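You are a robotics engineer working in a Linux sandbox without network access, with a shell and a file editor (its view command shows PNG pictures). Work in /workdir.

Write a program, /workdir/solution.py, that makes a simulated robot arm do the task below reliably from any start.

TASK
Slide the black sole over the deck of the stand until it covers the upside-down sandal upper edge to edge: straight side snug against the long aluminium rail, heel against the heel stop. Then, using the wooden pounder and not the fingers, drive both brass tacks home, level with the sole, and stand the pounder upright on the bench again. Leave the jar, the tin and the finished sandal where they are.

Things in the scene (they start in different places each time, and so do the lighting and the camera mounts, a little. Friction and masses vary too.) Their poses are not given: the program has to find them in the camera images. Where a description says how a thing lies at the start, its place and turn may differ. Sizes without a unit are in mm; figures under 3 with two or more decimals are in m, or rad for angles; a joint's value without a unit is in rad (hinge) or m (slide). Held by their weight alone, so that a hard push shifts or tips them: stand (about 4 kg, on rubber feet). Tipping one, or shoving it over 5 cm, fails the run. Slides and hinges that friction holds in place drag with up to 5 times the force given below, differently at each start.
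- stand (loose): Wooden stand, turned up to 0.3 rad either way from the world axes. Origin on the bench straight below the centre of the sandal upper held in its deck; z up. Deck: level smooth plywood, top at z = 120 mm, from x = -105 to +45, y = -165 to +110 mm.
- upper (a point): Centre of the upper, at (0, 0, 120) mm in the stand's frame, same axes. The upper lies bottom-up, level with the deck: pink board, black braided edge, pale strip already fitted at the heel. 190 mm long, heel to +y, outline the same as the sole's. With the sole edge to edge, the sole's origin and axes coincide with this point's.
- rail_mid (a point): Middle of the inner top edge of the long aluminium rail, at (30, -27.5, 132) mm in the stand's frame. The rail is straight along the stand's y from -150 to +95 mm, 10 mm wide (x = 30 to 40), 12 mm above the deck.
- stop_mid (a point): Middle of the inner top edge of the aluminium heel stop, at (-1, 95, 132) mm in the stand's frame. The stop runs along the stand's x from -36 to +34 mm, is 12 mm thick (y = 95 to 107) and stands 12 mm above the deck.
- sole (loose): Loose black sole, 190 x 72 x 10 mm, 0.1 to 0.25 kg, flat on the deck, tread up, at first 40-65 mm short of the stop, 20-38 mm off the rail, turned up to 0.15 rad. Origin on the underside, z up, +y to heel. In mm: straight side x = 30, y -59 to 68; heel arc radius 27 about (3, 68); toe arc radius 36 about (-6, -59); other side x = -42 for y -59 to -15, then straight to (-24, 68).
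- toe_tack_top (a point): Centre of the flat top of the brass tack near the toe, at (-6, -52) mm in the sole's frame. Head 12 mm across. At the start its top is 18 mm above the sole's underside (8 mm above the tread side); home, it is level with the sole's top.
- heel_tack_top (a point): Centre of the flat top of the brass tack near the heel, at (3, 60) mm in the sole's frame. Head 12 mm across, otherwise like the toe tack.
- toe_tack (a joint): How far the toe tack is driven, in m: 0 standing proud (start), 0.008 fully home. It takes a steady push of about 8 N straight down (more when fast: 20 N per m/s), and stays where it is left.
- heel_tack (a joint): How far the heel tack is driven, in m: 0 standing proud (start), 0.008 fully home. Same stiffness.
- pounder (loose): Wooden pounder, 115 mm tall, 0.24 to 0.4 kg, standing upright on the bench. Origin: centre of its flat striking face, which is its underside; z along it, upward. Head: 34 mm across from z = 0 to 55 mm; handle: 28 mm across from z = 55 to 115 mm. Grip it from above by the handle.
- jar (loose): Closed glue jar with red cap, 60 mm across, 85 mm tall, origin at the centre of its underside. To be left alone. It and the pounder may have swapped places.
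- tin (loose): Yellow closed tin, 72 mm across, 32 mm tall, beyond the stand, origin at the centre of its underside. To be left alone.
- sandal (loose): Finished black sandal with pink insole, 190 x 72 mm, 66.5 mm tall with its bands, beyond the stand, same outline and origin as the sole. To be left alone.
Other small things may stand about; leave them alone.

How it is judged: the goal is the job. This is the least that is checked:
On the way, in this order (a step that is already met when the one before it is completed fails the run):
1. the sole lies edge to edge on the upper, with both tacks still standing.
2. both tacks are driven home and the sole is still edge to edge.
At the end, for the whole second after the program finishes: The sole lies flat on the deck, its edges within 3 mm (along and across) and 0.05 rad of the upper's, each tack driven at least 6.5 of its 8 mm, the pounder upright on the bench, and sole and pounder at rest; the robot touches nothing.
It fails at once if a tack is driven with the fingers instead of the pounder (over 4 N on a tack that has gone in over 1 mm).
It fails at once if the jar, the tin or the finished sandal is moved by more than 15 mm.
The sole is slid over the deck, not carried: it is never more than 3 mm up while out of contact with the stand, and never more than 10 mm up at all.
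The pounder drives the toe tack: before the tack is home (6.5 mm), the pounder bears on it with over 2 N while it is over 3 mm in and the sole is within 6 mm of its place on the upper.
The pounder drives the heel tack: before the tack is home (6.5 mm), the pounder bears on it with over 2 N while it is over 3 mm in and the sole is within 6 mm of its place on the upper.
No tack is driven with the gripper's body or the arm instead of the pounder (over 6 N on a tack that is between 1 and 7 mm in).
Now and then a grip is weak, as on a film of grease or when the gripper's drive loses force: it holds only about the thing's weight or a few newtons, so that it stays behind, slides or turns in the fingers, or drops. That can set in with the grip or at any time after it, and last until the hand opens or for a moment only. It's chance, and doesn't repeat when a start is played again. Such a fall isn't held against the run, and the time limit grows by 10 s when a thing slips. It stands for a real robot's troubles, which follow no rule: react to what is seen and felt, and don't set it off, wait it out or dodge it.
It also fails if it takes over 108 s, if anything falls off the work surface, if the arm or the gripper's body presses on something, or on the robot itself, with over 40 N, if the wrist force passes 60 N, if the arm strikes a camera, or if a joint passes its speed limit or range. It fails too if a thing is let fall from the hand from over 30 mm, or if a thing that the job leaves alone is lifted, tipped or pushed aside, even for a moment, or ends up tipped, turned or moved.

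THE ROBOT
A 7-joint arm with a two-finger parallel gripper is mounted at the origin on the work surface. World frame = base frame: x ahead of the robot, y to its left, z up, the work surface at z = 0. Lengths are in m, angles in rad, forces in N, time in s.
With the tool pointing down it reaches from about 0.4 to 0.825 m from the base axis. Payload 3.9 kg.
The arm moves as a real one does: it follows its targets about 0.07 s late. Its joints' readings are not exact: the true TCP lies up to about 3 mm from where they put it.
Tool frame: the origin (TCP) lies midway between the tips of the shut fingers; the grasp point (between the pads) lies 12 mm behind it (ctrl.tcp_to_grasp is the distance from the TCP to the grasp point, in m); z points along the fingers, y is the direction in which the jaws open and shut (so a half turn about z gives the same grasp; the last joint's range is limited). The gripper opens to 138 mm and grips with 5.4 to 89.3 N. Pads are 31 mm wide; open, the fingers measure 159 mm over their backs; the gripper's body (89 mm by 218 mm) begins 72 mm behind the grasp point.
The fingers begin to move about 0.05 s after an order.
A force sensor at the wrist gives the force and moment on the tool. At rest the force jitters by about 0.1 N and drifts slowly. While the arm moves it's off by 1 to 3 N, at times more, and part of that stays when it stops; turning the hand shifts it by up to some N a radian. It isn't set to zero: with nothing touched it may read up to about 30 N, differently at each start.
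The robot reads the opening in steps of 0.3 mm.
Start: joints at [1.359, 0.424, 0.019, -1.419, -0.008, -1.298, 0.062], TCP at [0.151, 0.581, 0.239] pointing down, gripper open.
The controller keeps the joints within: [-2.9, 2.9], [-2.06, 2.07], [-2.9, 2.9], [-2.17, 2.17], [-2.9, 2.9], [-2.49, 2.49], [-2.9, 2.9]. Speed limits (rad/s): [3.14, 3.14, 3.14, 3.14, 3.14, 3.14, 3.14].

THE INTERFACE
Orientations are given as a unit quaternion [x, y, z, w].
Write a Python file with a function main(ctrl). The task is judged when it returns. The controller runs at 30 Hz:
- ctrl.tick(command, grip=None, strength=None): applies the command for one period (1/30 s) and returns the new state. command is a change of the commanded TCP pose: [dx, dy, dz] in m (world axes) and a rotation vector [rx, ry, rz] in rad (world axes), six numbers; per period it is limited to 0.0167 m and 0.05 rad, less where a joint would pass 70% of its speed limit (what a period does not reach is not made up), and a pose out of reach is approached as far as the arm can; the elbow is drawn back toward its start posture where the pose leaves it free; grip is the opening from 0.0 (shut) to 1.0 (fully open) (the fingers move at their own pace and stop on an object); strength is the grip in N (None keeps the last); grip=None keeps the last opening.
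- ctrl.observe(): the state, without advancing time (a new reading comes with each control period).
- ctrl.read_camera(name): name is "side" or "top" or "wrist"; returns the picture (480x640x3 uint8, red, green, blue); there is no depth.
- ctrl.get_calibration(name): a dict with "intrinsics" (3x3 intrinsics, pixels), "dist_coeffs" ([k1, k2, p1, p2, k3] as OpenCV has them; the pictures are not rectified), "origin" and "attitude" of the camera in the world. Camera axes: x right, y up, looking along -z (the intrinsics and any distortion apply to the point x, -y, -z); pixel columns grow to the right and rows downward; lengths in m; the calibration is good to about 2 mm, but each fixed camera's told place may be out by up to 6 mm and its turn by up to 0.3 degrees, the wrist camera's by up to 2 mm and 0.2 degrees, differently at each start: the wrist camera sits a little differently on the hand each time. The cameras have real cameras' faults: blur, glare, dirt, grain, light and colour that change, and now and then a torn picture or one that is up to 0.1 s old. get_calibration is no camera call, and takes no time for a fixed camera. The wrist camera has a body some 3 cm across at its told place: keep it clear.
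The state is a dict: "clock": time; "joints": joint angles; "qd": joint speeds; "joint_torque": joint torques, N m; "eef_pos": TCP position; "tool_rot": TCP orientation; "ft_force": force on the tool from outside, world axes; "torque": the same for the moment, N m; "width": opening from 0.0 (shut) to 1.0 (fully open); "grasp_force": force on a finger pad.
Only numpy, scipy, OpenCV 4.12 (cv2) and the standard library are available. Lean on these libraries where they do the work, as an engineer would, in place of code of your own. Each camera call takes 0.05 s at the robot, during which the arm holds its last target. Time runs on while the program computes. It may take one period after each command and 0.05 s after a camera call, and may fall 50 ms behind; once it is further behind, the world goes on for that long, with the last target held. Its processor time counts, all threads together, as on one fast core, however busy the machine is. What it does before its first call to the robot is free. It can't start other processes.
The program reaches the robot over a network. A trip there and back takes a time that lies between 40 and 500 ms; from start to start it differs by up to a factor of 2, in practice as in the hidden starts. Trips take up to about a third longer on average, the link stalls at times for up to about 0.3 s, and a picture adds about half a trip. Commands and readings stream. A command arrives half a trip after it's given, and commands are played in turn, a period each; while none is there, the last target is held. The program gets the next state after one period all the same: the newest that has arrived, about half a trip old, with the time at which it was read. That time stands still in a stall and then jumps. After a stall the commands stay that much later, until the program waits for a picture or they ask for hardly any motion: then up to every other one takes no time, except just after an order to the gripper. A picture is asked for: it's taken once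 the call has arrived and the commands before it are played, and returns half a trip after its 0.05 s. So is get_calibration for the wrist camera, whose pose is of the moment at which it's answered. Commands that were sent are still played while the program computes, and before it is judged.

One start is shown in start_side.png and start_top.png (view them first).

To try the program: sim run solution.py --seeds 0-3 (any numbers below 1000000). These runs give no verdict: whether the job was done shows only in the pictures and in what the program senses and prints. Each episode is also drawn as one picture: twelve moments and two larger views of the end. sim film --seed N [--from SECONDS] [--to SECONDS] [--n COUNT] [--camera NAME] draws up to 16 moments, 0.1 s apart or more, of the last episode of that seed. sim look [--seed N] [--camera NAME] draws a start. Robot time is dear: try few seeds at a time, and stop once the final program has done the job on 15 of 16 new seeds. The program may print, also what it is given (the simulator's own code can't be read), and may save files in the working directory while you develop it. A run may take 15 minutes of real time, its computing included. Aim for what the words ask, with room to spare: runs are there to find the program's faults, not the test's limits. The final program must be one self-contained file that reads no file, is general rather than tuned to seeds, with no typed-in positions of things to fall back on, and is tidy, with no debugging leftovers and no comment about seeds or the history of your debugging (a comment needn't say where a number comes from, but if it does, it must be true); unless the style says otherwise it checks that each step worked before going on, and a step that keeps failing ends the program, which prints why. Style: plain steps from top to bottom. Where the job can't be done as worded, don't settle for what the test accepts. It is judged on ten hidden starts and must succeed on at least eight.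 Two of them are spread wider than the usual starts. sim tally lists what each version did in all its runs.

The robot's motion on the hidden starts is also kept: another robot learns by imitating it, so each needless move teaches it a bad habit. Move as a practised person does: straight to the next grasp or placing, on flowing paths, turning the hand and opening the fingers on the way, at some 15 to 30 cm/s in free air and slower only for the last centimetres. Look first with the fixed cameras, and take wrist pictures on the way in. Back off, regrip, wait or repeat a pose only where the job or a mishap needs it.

View /workdir/start_side.png

View /workdir/start_top.png

```bash
cd /workdir; ls -la; sim --help; nproc; python3 -V
```

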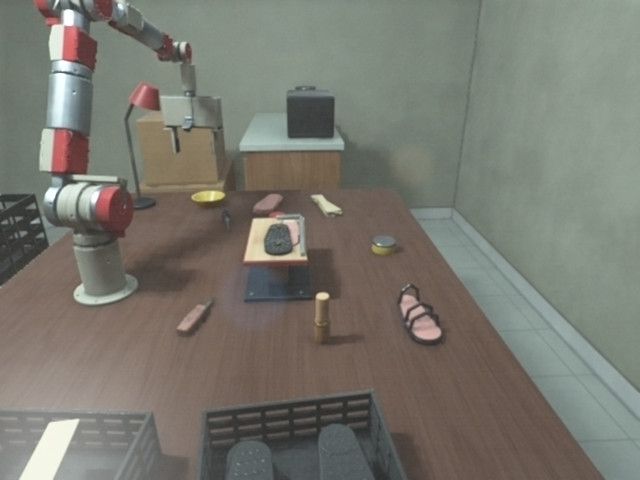

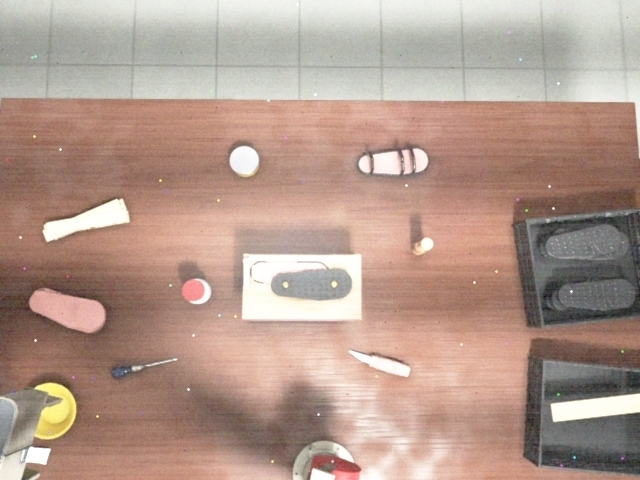

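```text
total 736
drwxr-xr-x  3 agent agent   4096 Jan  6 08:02 .
drwxr-xr-x 23 root  root    4096 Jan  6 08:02 ..
drwxr-xr-x  2 agent agent   4096 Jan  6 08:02 pics
-rw-r--r--  1 agent agent 314837 Jan  1  1970 start_side.png
-rw-r--r--  1 agent agent 423895 Jan  1  1970 start_top.png
usage: sim [-h] {run,look,film,tally} ...

positional arguments:
  {run,look,film,tally}

options:
  -h, --help            show this help message and exit
4
Python 3.13.15
```

```bash
cd /workdir; for c in run look film tally; do sim $c --help; done; ls pics; python3 -c "import cv2,scipy,numpy;print(cv2.__version__,scipy.__version__,numpy.__version__)"; python3 -c "import matplotlib"
```

```text
usage: sim run [-h] [--seeds SEEDS] [--film] program

positional arguments:
  program

options:
  -h, --help     show this help message and exit
  --seeds SEEDS
  --film
usage: sim look [-h] [--seed SEED] [--camera CAMERA]

options:
  -h, --help       show this help message and exit
  --seed SEED
  --camera CAMERA
usage: sim film [-h] [--seed SEED] [--from START] [--to STOP] [--n N]
                [--camera CAMERA]

options:
  -h, --help       show this help message and exit
  --seed SEED
  --from START
  --to STOP
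  --n N
  --camera CAMERA
usage: sim tally [-h] [program]

positional arguments:
  program

options:
  -h, --help  show this help message and exit
4.12.0 1.16.1 2.3.5
Traceback (most recent call last):
  File "<string>", line 1, in <module>
    import matplotlib
ModuleNotFoundError: No module named 'matplotlib'
```

```bash
cd /workdir; for s in 0 1 2 3; do sim look --seed $s; done; sim look --seed 0 --camera wrist; ls -la pics .
```

```text
picture: /workdir/pics/look_1.png
picture: /workdir/pics/look_2.png
picture: /workdir/pics/look_3.png
picture: /workdir/pics/look_4.png
picture: /workdir/pics/look_5.png
.:
total 736
drwxr-xr-x  3 agent agent   4096 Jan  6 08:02 .
drwxr-xr-x 23 root  root    4096 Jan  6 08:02 ..
drwxr-xr-x  2 agent agent   4096 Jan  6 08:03 pics
-rw-r--r--  1 agent agent 314837 Jan  1  1970 start_side.png
-rw-r--r--  1 agent agent 423895 Jan  1  1970 start_top.png

pics:
total 1784
drwxr-xr-x 2 agent agent   4096 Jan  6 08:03 .
drwxr-xr-x 3 agent agent   4096 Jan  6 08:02 ..
-rw-r--r-- 1 agent agent 346572 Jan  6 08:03 look_1.png
-rw-r--r-- 1 agent agent 332210 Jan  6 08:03 look_2.png
-rw-r--r-- 1 agent agent 344321 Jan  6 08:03 look_3.png
-rw-r--r-- 1 agent agent 329742 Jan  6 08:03 look_4.png
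-rw-r--r-- 1 agent agent 450566 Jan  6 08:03 look_5.png
```

View /workdir/pics/look_1.png

View /workdir/pics/look_5.png

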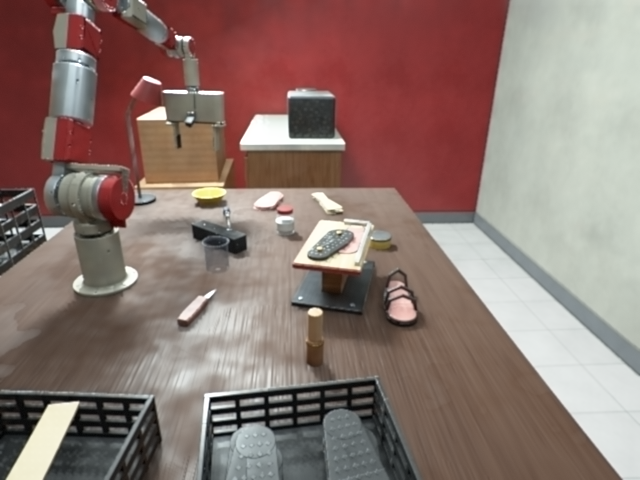

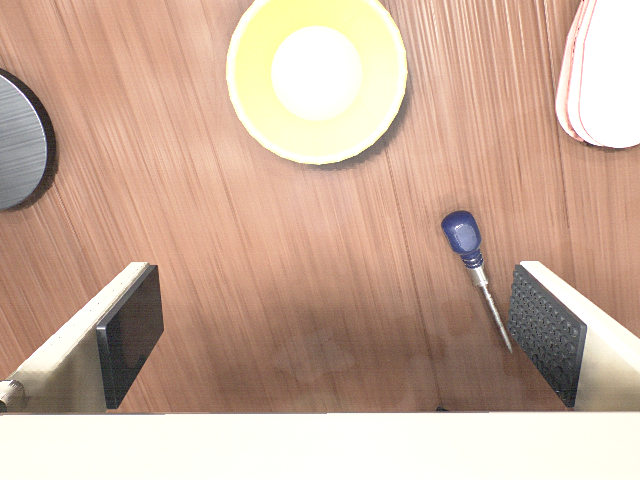

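```bash
cd /workdir; mkdir -p dev data; cat > dev/cap.py <<'E'
import numpy as np, pickle, time, os
def main(ctrl):
    d={'st':ctrl.observe()}
    for n in ('top','side','wrist'):
        t=ctrl.observe()['clock']
        d[n]=ctrl.read_camera(n); d[n+'_cal']=ctrl.get_calibration(n)
        print(n, ctrl.observe()['clock']-t, d[n+'_cal'])
    d['top2']=ctrl.read_camera('top')
    print(d['st'], ctrl.tcp_to_grasp, os.getcwd(), [a for a in dir(ctrl) if a[0]!='_'])
    k=len([f for f in os.listdir('/workdir/data') if f.startswith('cap')])
    pickle.dump(d,open('/workdir/data/cap_%d.pkl'%time.time_ns(),'wb'))
E
time sim run dev/cap.py --seeds 0-1; ls data pics
```

```text
seed 0: ran (2.34 s)
  peaks (forces smoothed over 0.04 s; joint_speed as a share of its limit): {'wrist_N': 2.73, 'joint_speed': 0.02}
  printed:
    top 0.1667 {'intrinsics': array([[536.07,   0.  , 319.5 ],
           [  0.  , 536.07, 239.5 ],
           [  0.  ,   0.  ,   1.  ]]), 'dist_coeffs': array([0., 0., 0., 0., 0.]), 'origin': array([0.39488912, 0.01723105, 1.35481904]), 'attitude': array([-0.04457171,  0.04599784,  0.70820172, -0.70309877])}
    side 0.23330000000000004 {'intrinsics': array([[436.02666667,   0.        , 319.5       ],
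           [  0.        , 436.02666667, 239.5       ],
           [  0.        ,   0.        ,   1.        ]]), 'dist_coeffs': array([-0.05,  0.06,  0.  ,  0.  ,  0.  ]), 'origin': array([ 0.48468947, -1.03148642,  0.5524421 ]), 'attitude': array([ 0.55096504, -0.02212376, -0.02529959,  0.83385131])}
    wrist 0.375 {'intrinsics': array([[489.59,   0.  , 316.41],
           [  0.  , 489.59, 217.19],
           [  0.  ,   0.  ,   1.  ]]), 'dist_coeffs': array([0., 0., 0., 0., 0.]), 'origin': array([0.16086684, 0.66299063, 0.40776817]), 'attitude': array([-0.14514369,  0.02185457, -0.12314659,  0.98147369])}
    {'clock': 0.0, 'joints': array([ 1.35860486,  0.43343999,  0.02620598, -1.42757217, -0.0036682 ,
           -1.29454479,  0.06359902]), 'qd': array([-0.00104093, -0.03019056, -0.00503893,  0.04544728, -0.01583146,
           -0.02120058, -0.0036666 ]), 'joint_torque': array([-5.28407273e-03, -2.83176839e+01, -1.11692552e+00,  1.20671377e+01,
           -8.09904820e-01, -1.84864602e-01,  1.47446561e-02]), 'eef_pos': array([0.1451625 , 0.57982218, 0.2294953 ]), 'tool_rot': array([ 0.79000141,  0.61305463, -0.00765958,  0.00176887]), 'ft_force': array([ 2.43682636,  4.56000227, -7.63012041]), 'torque': array([ 0.12069709, -0.15000024, -0.05226371]), 'grasp_force': 0.0, 'width': 0.9998691670300914} 0.0115 /workdir ['MotionError', 'get_calibration', 'observe', 'read_camera', 'tcp_to_grasp', 'tick']
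seed 1: ran (2.33 s)
  peaks (forces smoothed over 0.04 s; joint_speed as a share of its limit): {'wrist_N': 2.73, 'joint_speed': 0.02}
  printed:
    top 0.175 {'intrinsics': array([[536.07,   0.  , 319.5 ],
           [  0.  , 536.07, 239.5 ],
           [  0.  ,   0.  ,   1.  ]]), 'dist_coeffs': array([0., 0., 0., 0., 0.]), 'origin': array([0.3773831 , 0.0278036 , 1.37587844]), 'attitude': array([-0.04905857,  0.04726595,  0.71258185, -0.6982738 ])}
    side 0.19170000000000004 {'intrinsics': array([[436.02666667,   0.        , 319.5       ],
           [  0.        , 436.02666667, 239.5       ],
           [  0.        ,   0.        ,   1.        ]]), 'dist_coeffs': array([-0.05,  0.06,  0.  ,  0.  ,  0.  ]), 'origin': array([ 0.48425616, -1.01715752,  0.56686044]), 'attitude': array([ 0.54510563, -0.01120384, -0.0405615 ,  0.83731063])}
    wrist 0.3665999999999999 {'intrinsics': array([[489.59,   0.  , 316.41],
           [  0.  , 489.59, 217.19],
           [  0.  ,   0.  ,   1.  ]]), 'dist_coeffs': array([0., 0., 0., 0., 0.]), 'origin': array([0.16083698, 0.66302161, 0.40779264]), 'attitude': array([-0.14507383,  0.02186185, -0.12312293,  0.98148682])}
    {'clock': 0.0, 'joints': array([ 1.35862318,  0.43345678,  0.02618042, -1.4275904 , -0.00366302,
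           -1.29449632,  0.06356281]), 'qd': array([-0.00083062, -0.02965643, -0.00229497,  0.04669149, -0.01565092,
           -0.02229228, -0.00325455]), 'joint_torque': array([-4.53887058e-03, -2.83121389e+01, -1.11425983e+00,  1.20737384e+01,
           -8.04965394e-01, -1.82734929e-01,  1.46578361e-02]), 'eef_pos': array([0.1451648 , 0.57982828, 0.22947875]), 'tool_rot': array([ 0.78999234,  0.6130664 , -0.00765292,  0.00176635]), 'ft_force': array([ 0.64491834, -4.43529265, -1.96990701]), 'torque': array([-0.04981399,  0.00835949, -0.04553917]), 'grasp_force': 0.0, 'width': 0.9998691670300914} 0.0115 /workdir ['MotionError', 'get_calibration', 'observe', 'read_camera', 'tcp_to_grasp', 'tick']
2 run
data:
cap_1799222634045184887.pkl
cap_1799222634315867328.pkl

pics:
look_1.png
look_2.png
look_3.png
look_4.png
look_5.png

real	0m3.992s
user	0m0.027s
sys	0m0.000s
```

```bash
cd /workdir; sed -i '/print/d' dev/cap.py; sim run dev/cap.py --seeds 2-23 | grep -v peaks | tr '\n' ' '; cat > dev/mont.py <<'E'
import pickle,glob,cv2,numpy as np
F=sorted(glob.glob('data/cap_*'))
D=[pickle.load(open(f,'rb')) for f in F]
for k in range(2):
  for cam in('top','side'):
    ims=[d[cam][100:400,120:540] if cam=='top' else d[cam][130:430,100:520] for d in D[12*k:12*k+12]]
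    m=np.vstack([np.hstack(ims[i:i+4]) for i in range(0,12,4)])
    cv2.imwrite(f'pics/m_{cam}{k}.png',m[...,::-1])
E
python3 dev/mont.py
```

View /workdir/pics/m_top0.png

View /workdir/pics/m_top1.png

View /workdir/pics/m_side0.png

View /workdir/pics/m_side1.png

```text
seed 2: ran (2.99 s) seed 3: ran (2.53 s) seed 4: ran (3.19 s) seed 5: ran (2.91 s) seed 6: ran (3.0 s) seed 7: ran (2.45 s) seed 8: ran (3.01 s) seed 9: ran (2.89 s) seed 10: ran (2.32 s) seed 11: ran (2.68 s) seed 12: ran (2.59 s) seed 13: ran (2.88 s) seed 14: ran (2.3 s) seed 15: ran (2.4 s) seed 16: ran (3.03 s) seed 17: ran (2.71 s) seed 18: ran (2.6 s) seed 19: ran (2.93 s) seed 20: ran (2.48 s) seed 21: ran (2.93 s) seed 22: ran (2.68 s) seed 23: ran (2.65 s) 22 run
```

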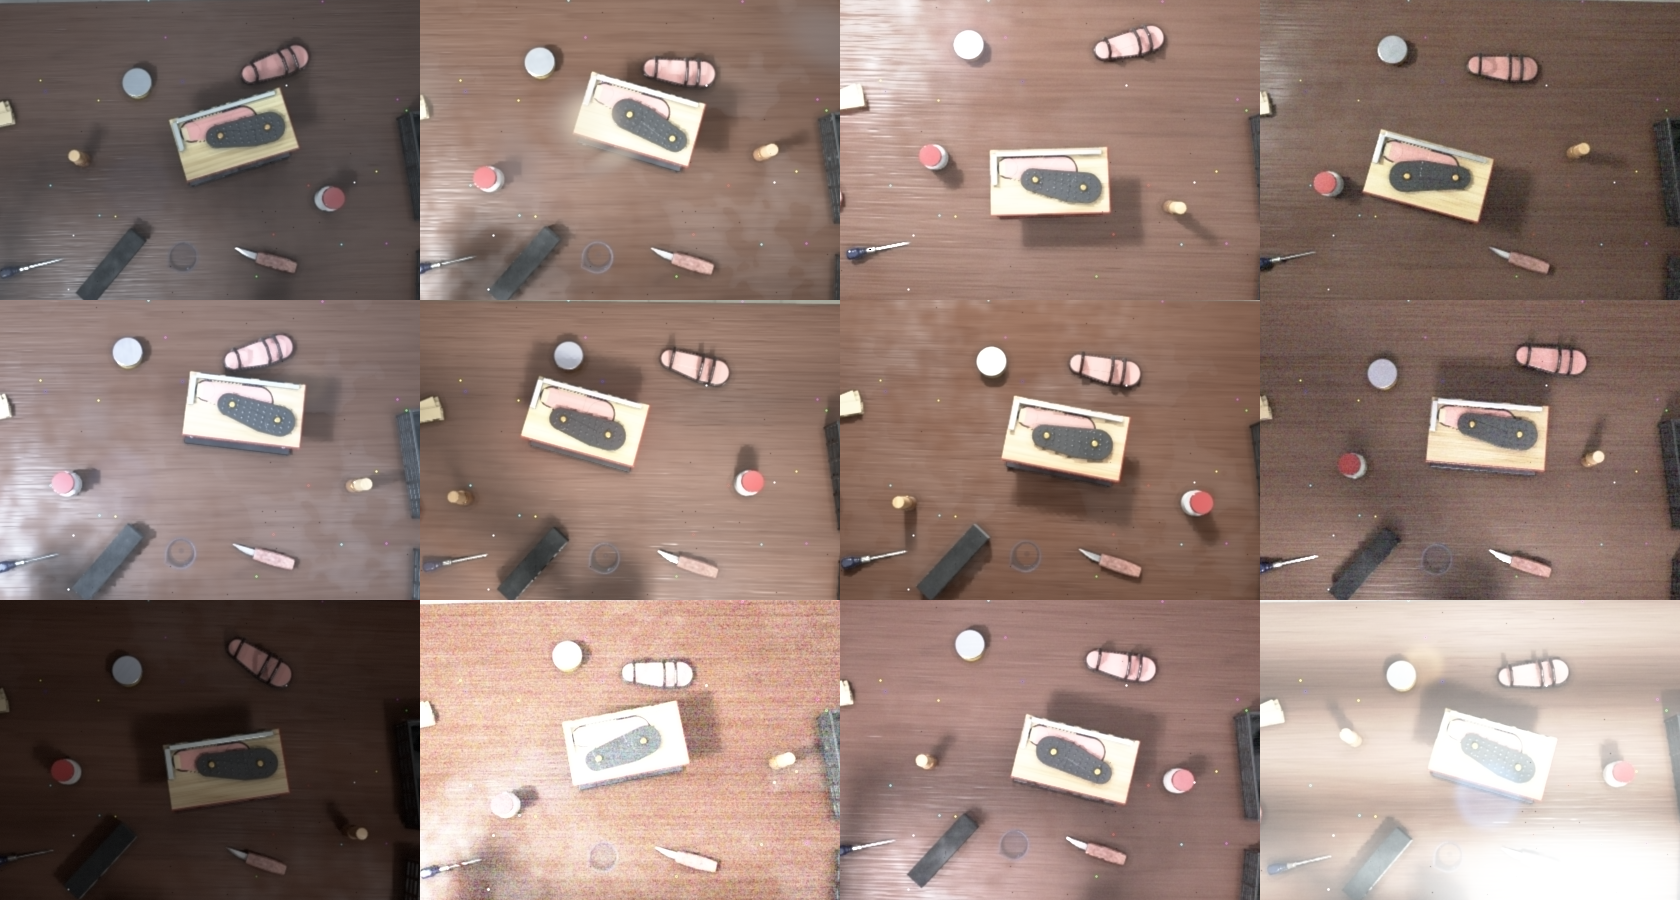

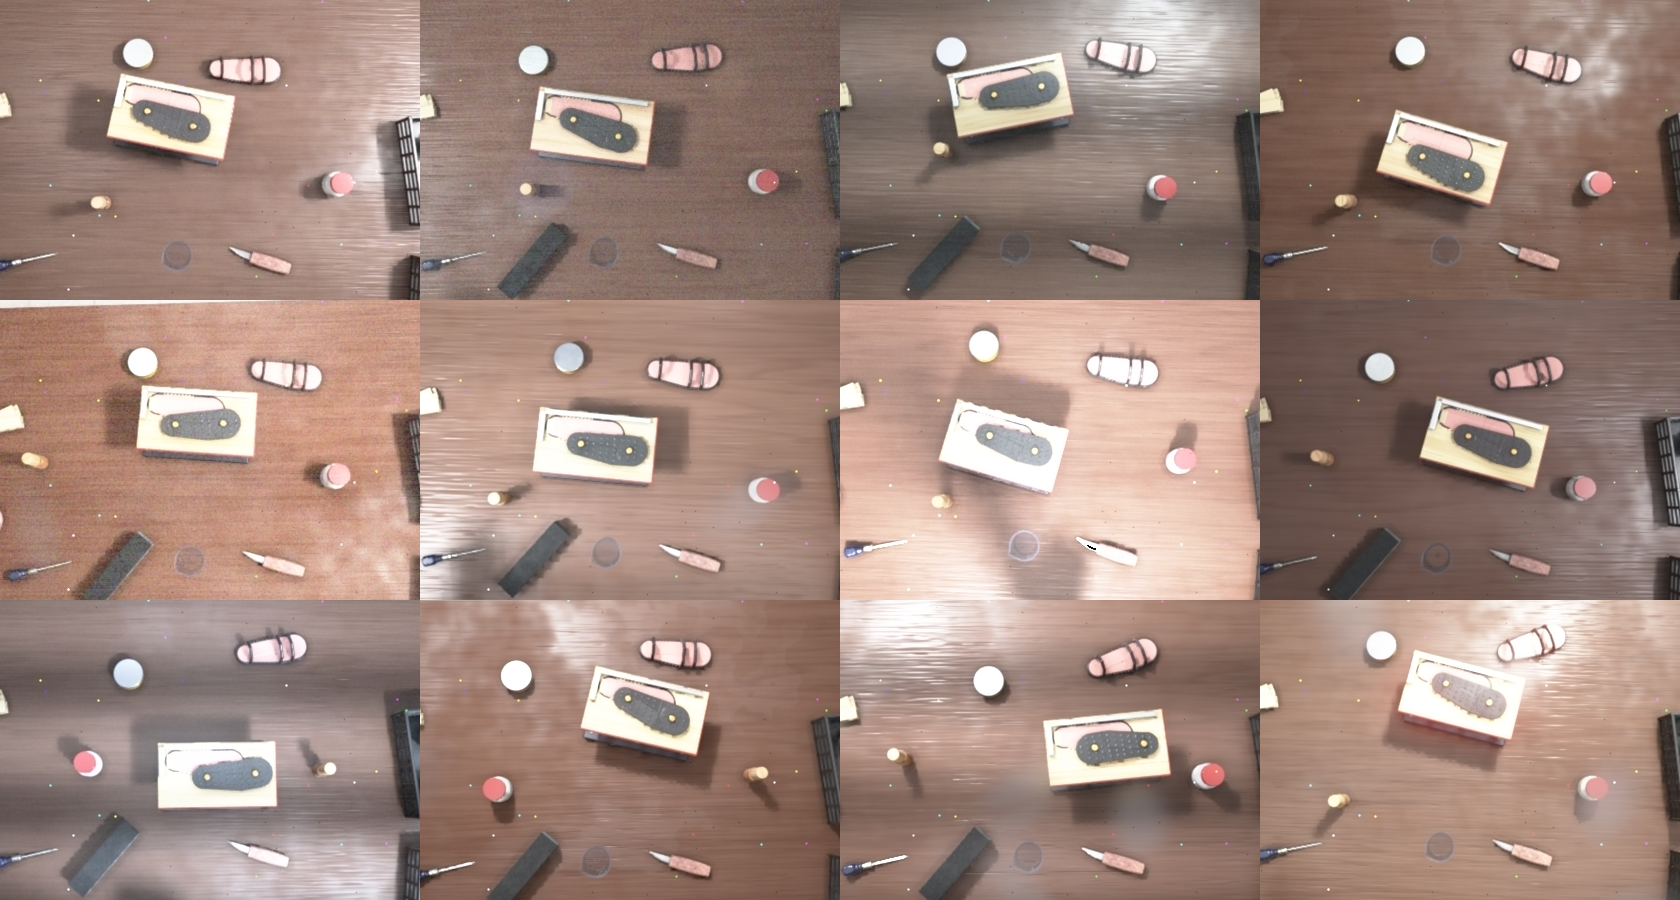

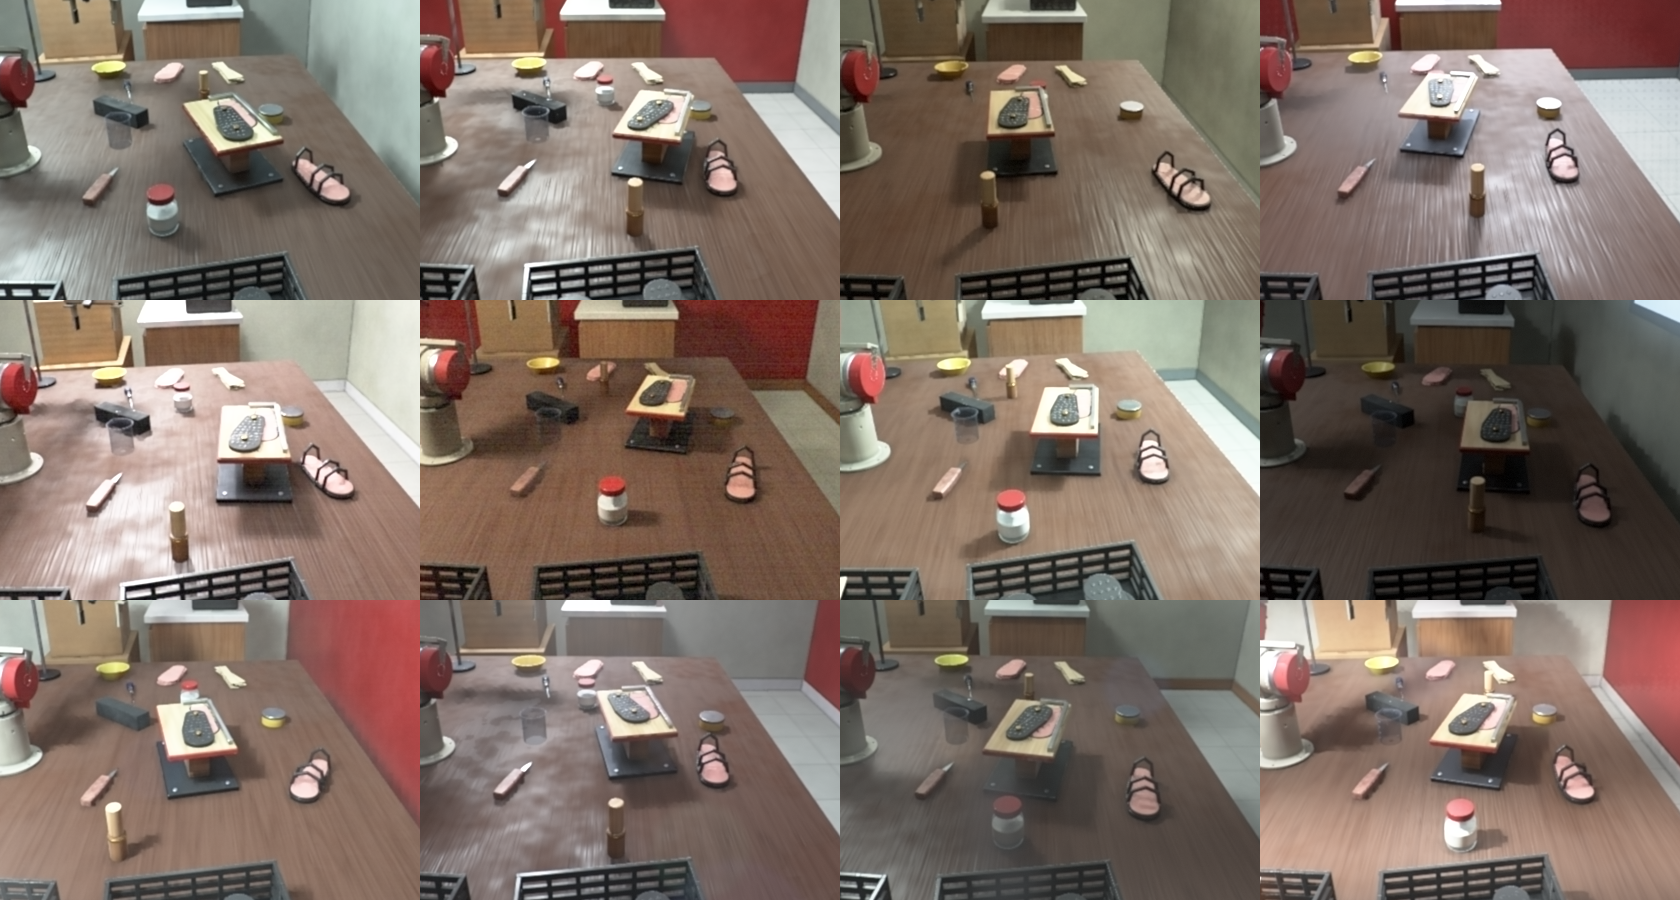

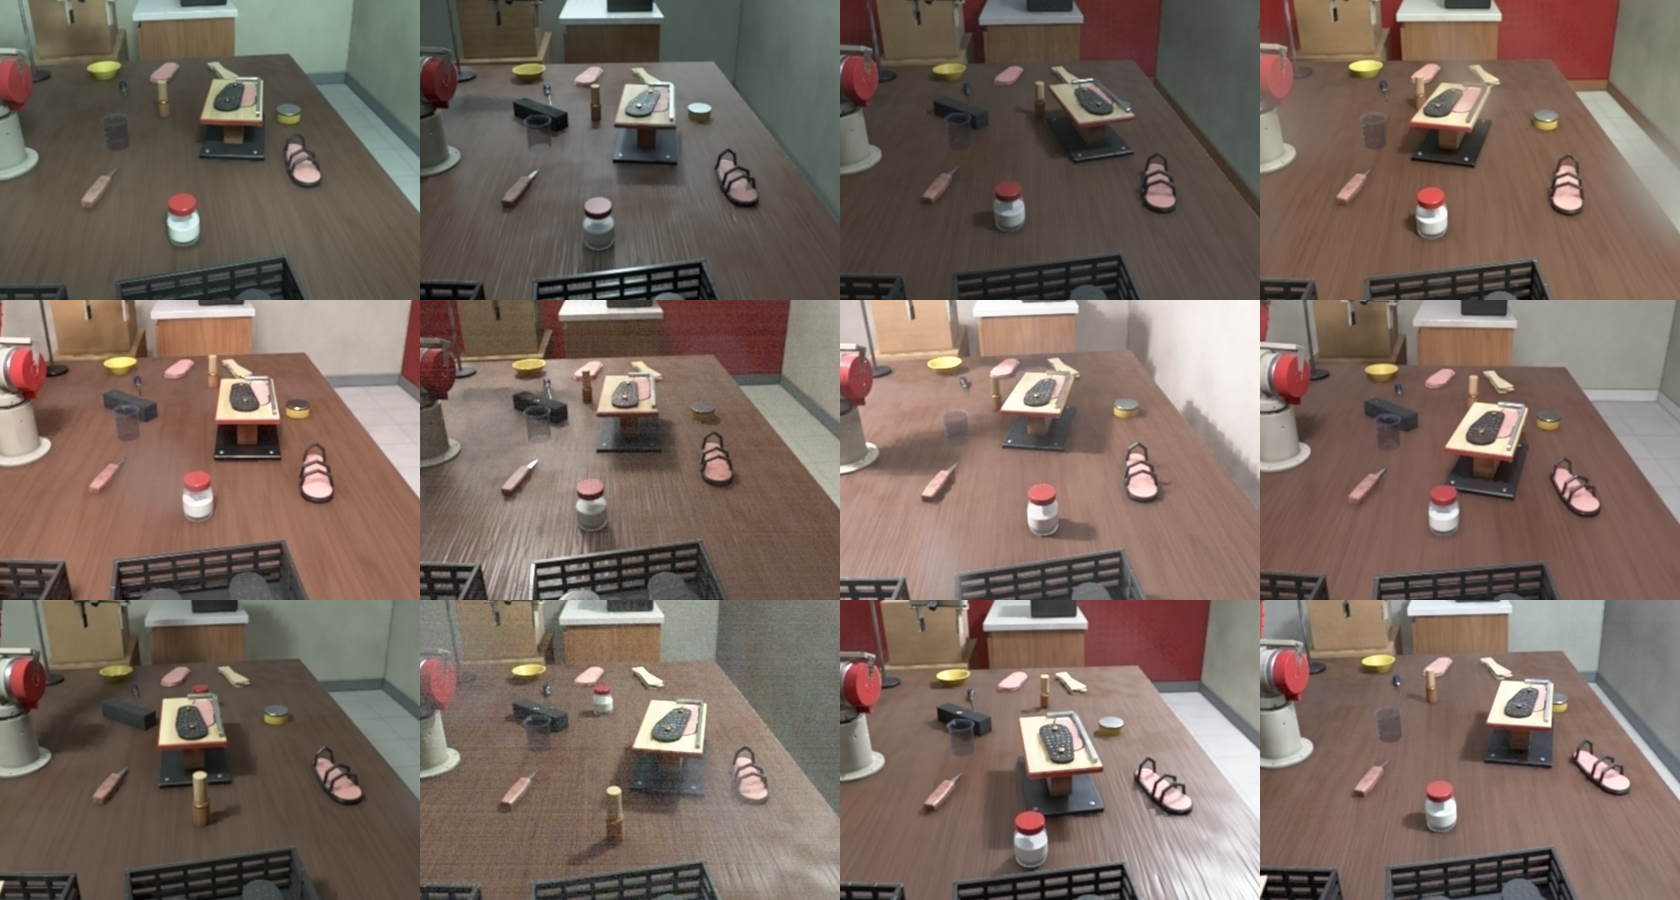

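```bash
cd /workdir; cat > dev/vis0.py <<'E'
import pickle,glob,cv2,numpy as np,time
from scipy.spatial.transform import Rotation as Rot
class View:
    def __init__(s,img,cal):
        s.img=img; s.K=np.array(cal['intrinsics'],float); s.d=np.array(cal['dist_coeffs'],float)
        s.o=np.array(cal['origin'],float); s.R=Rot.from_quat(cal['attitude']).as_matrix()*[1,-1,-1]
    def project(s,P):
        c=(np.asarray(P)-s.o)@s.R; n=c[...,:2]/c[...,2:]
        r2=(n**2).sum(-1,keepdims=True); n=n*(1+s.d[0]*r2+s.d[1]*r2**2)
        return n*[s.K[0,0],s.K[1,1]]+s.K[:2,2]
    def plan(s,x0,x1,y0,y1,z,res):
        X,Y=np.meshgrid(np.arange(x0,x1,res),np.arange(y0,y1,res),indexing='ij')
        uv=s.project(np.dstack([X,Y,X*0+z])).astype(np.float32)
        return cv2.remap(s.img,uv,None,cv2.INTER_CUBIC)
if __name__=='__main__':
  D=[pickle.load(open(f,'rb')) for f in sorted(glob.glob('data/cap_*'))]
  ims=[View(D[i]['top'],D[i]['top_cal']).plan(.35,.8,-.42,.42,.12,.001) for i in (0,5,9,11,14,18)]
  cv2.imwrite('pics/t.png',np.vstack([np.hstack(ims[i:i+2]) for i in (0,2,4)])[...,::-1])
E
python3 dev/vis0.py
```

View /workdir/pics/t.png

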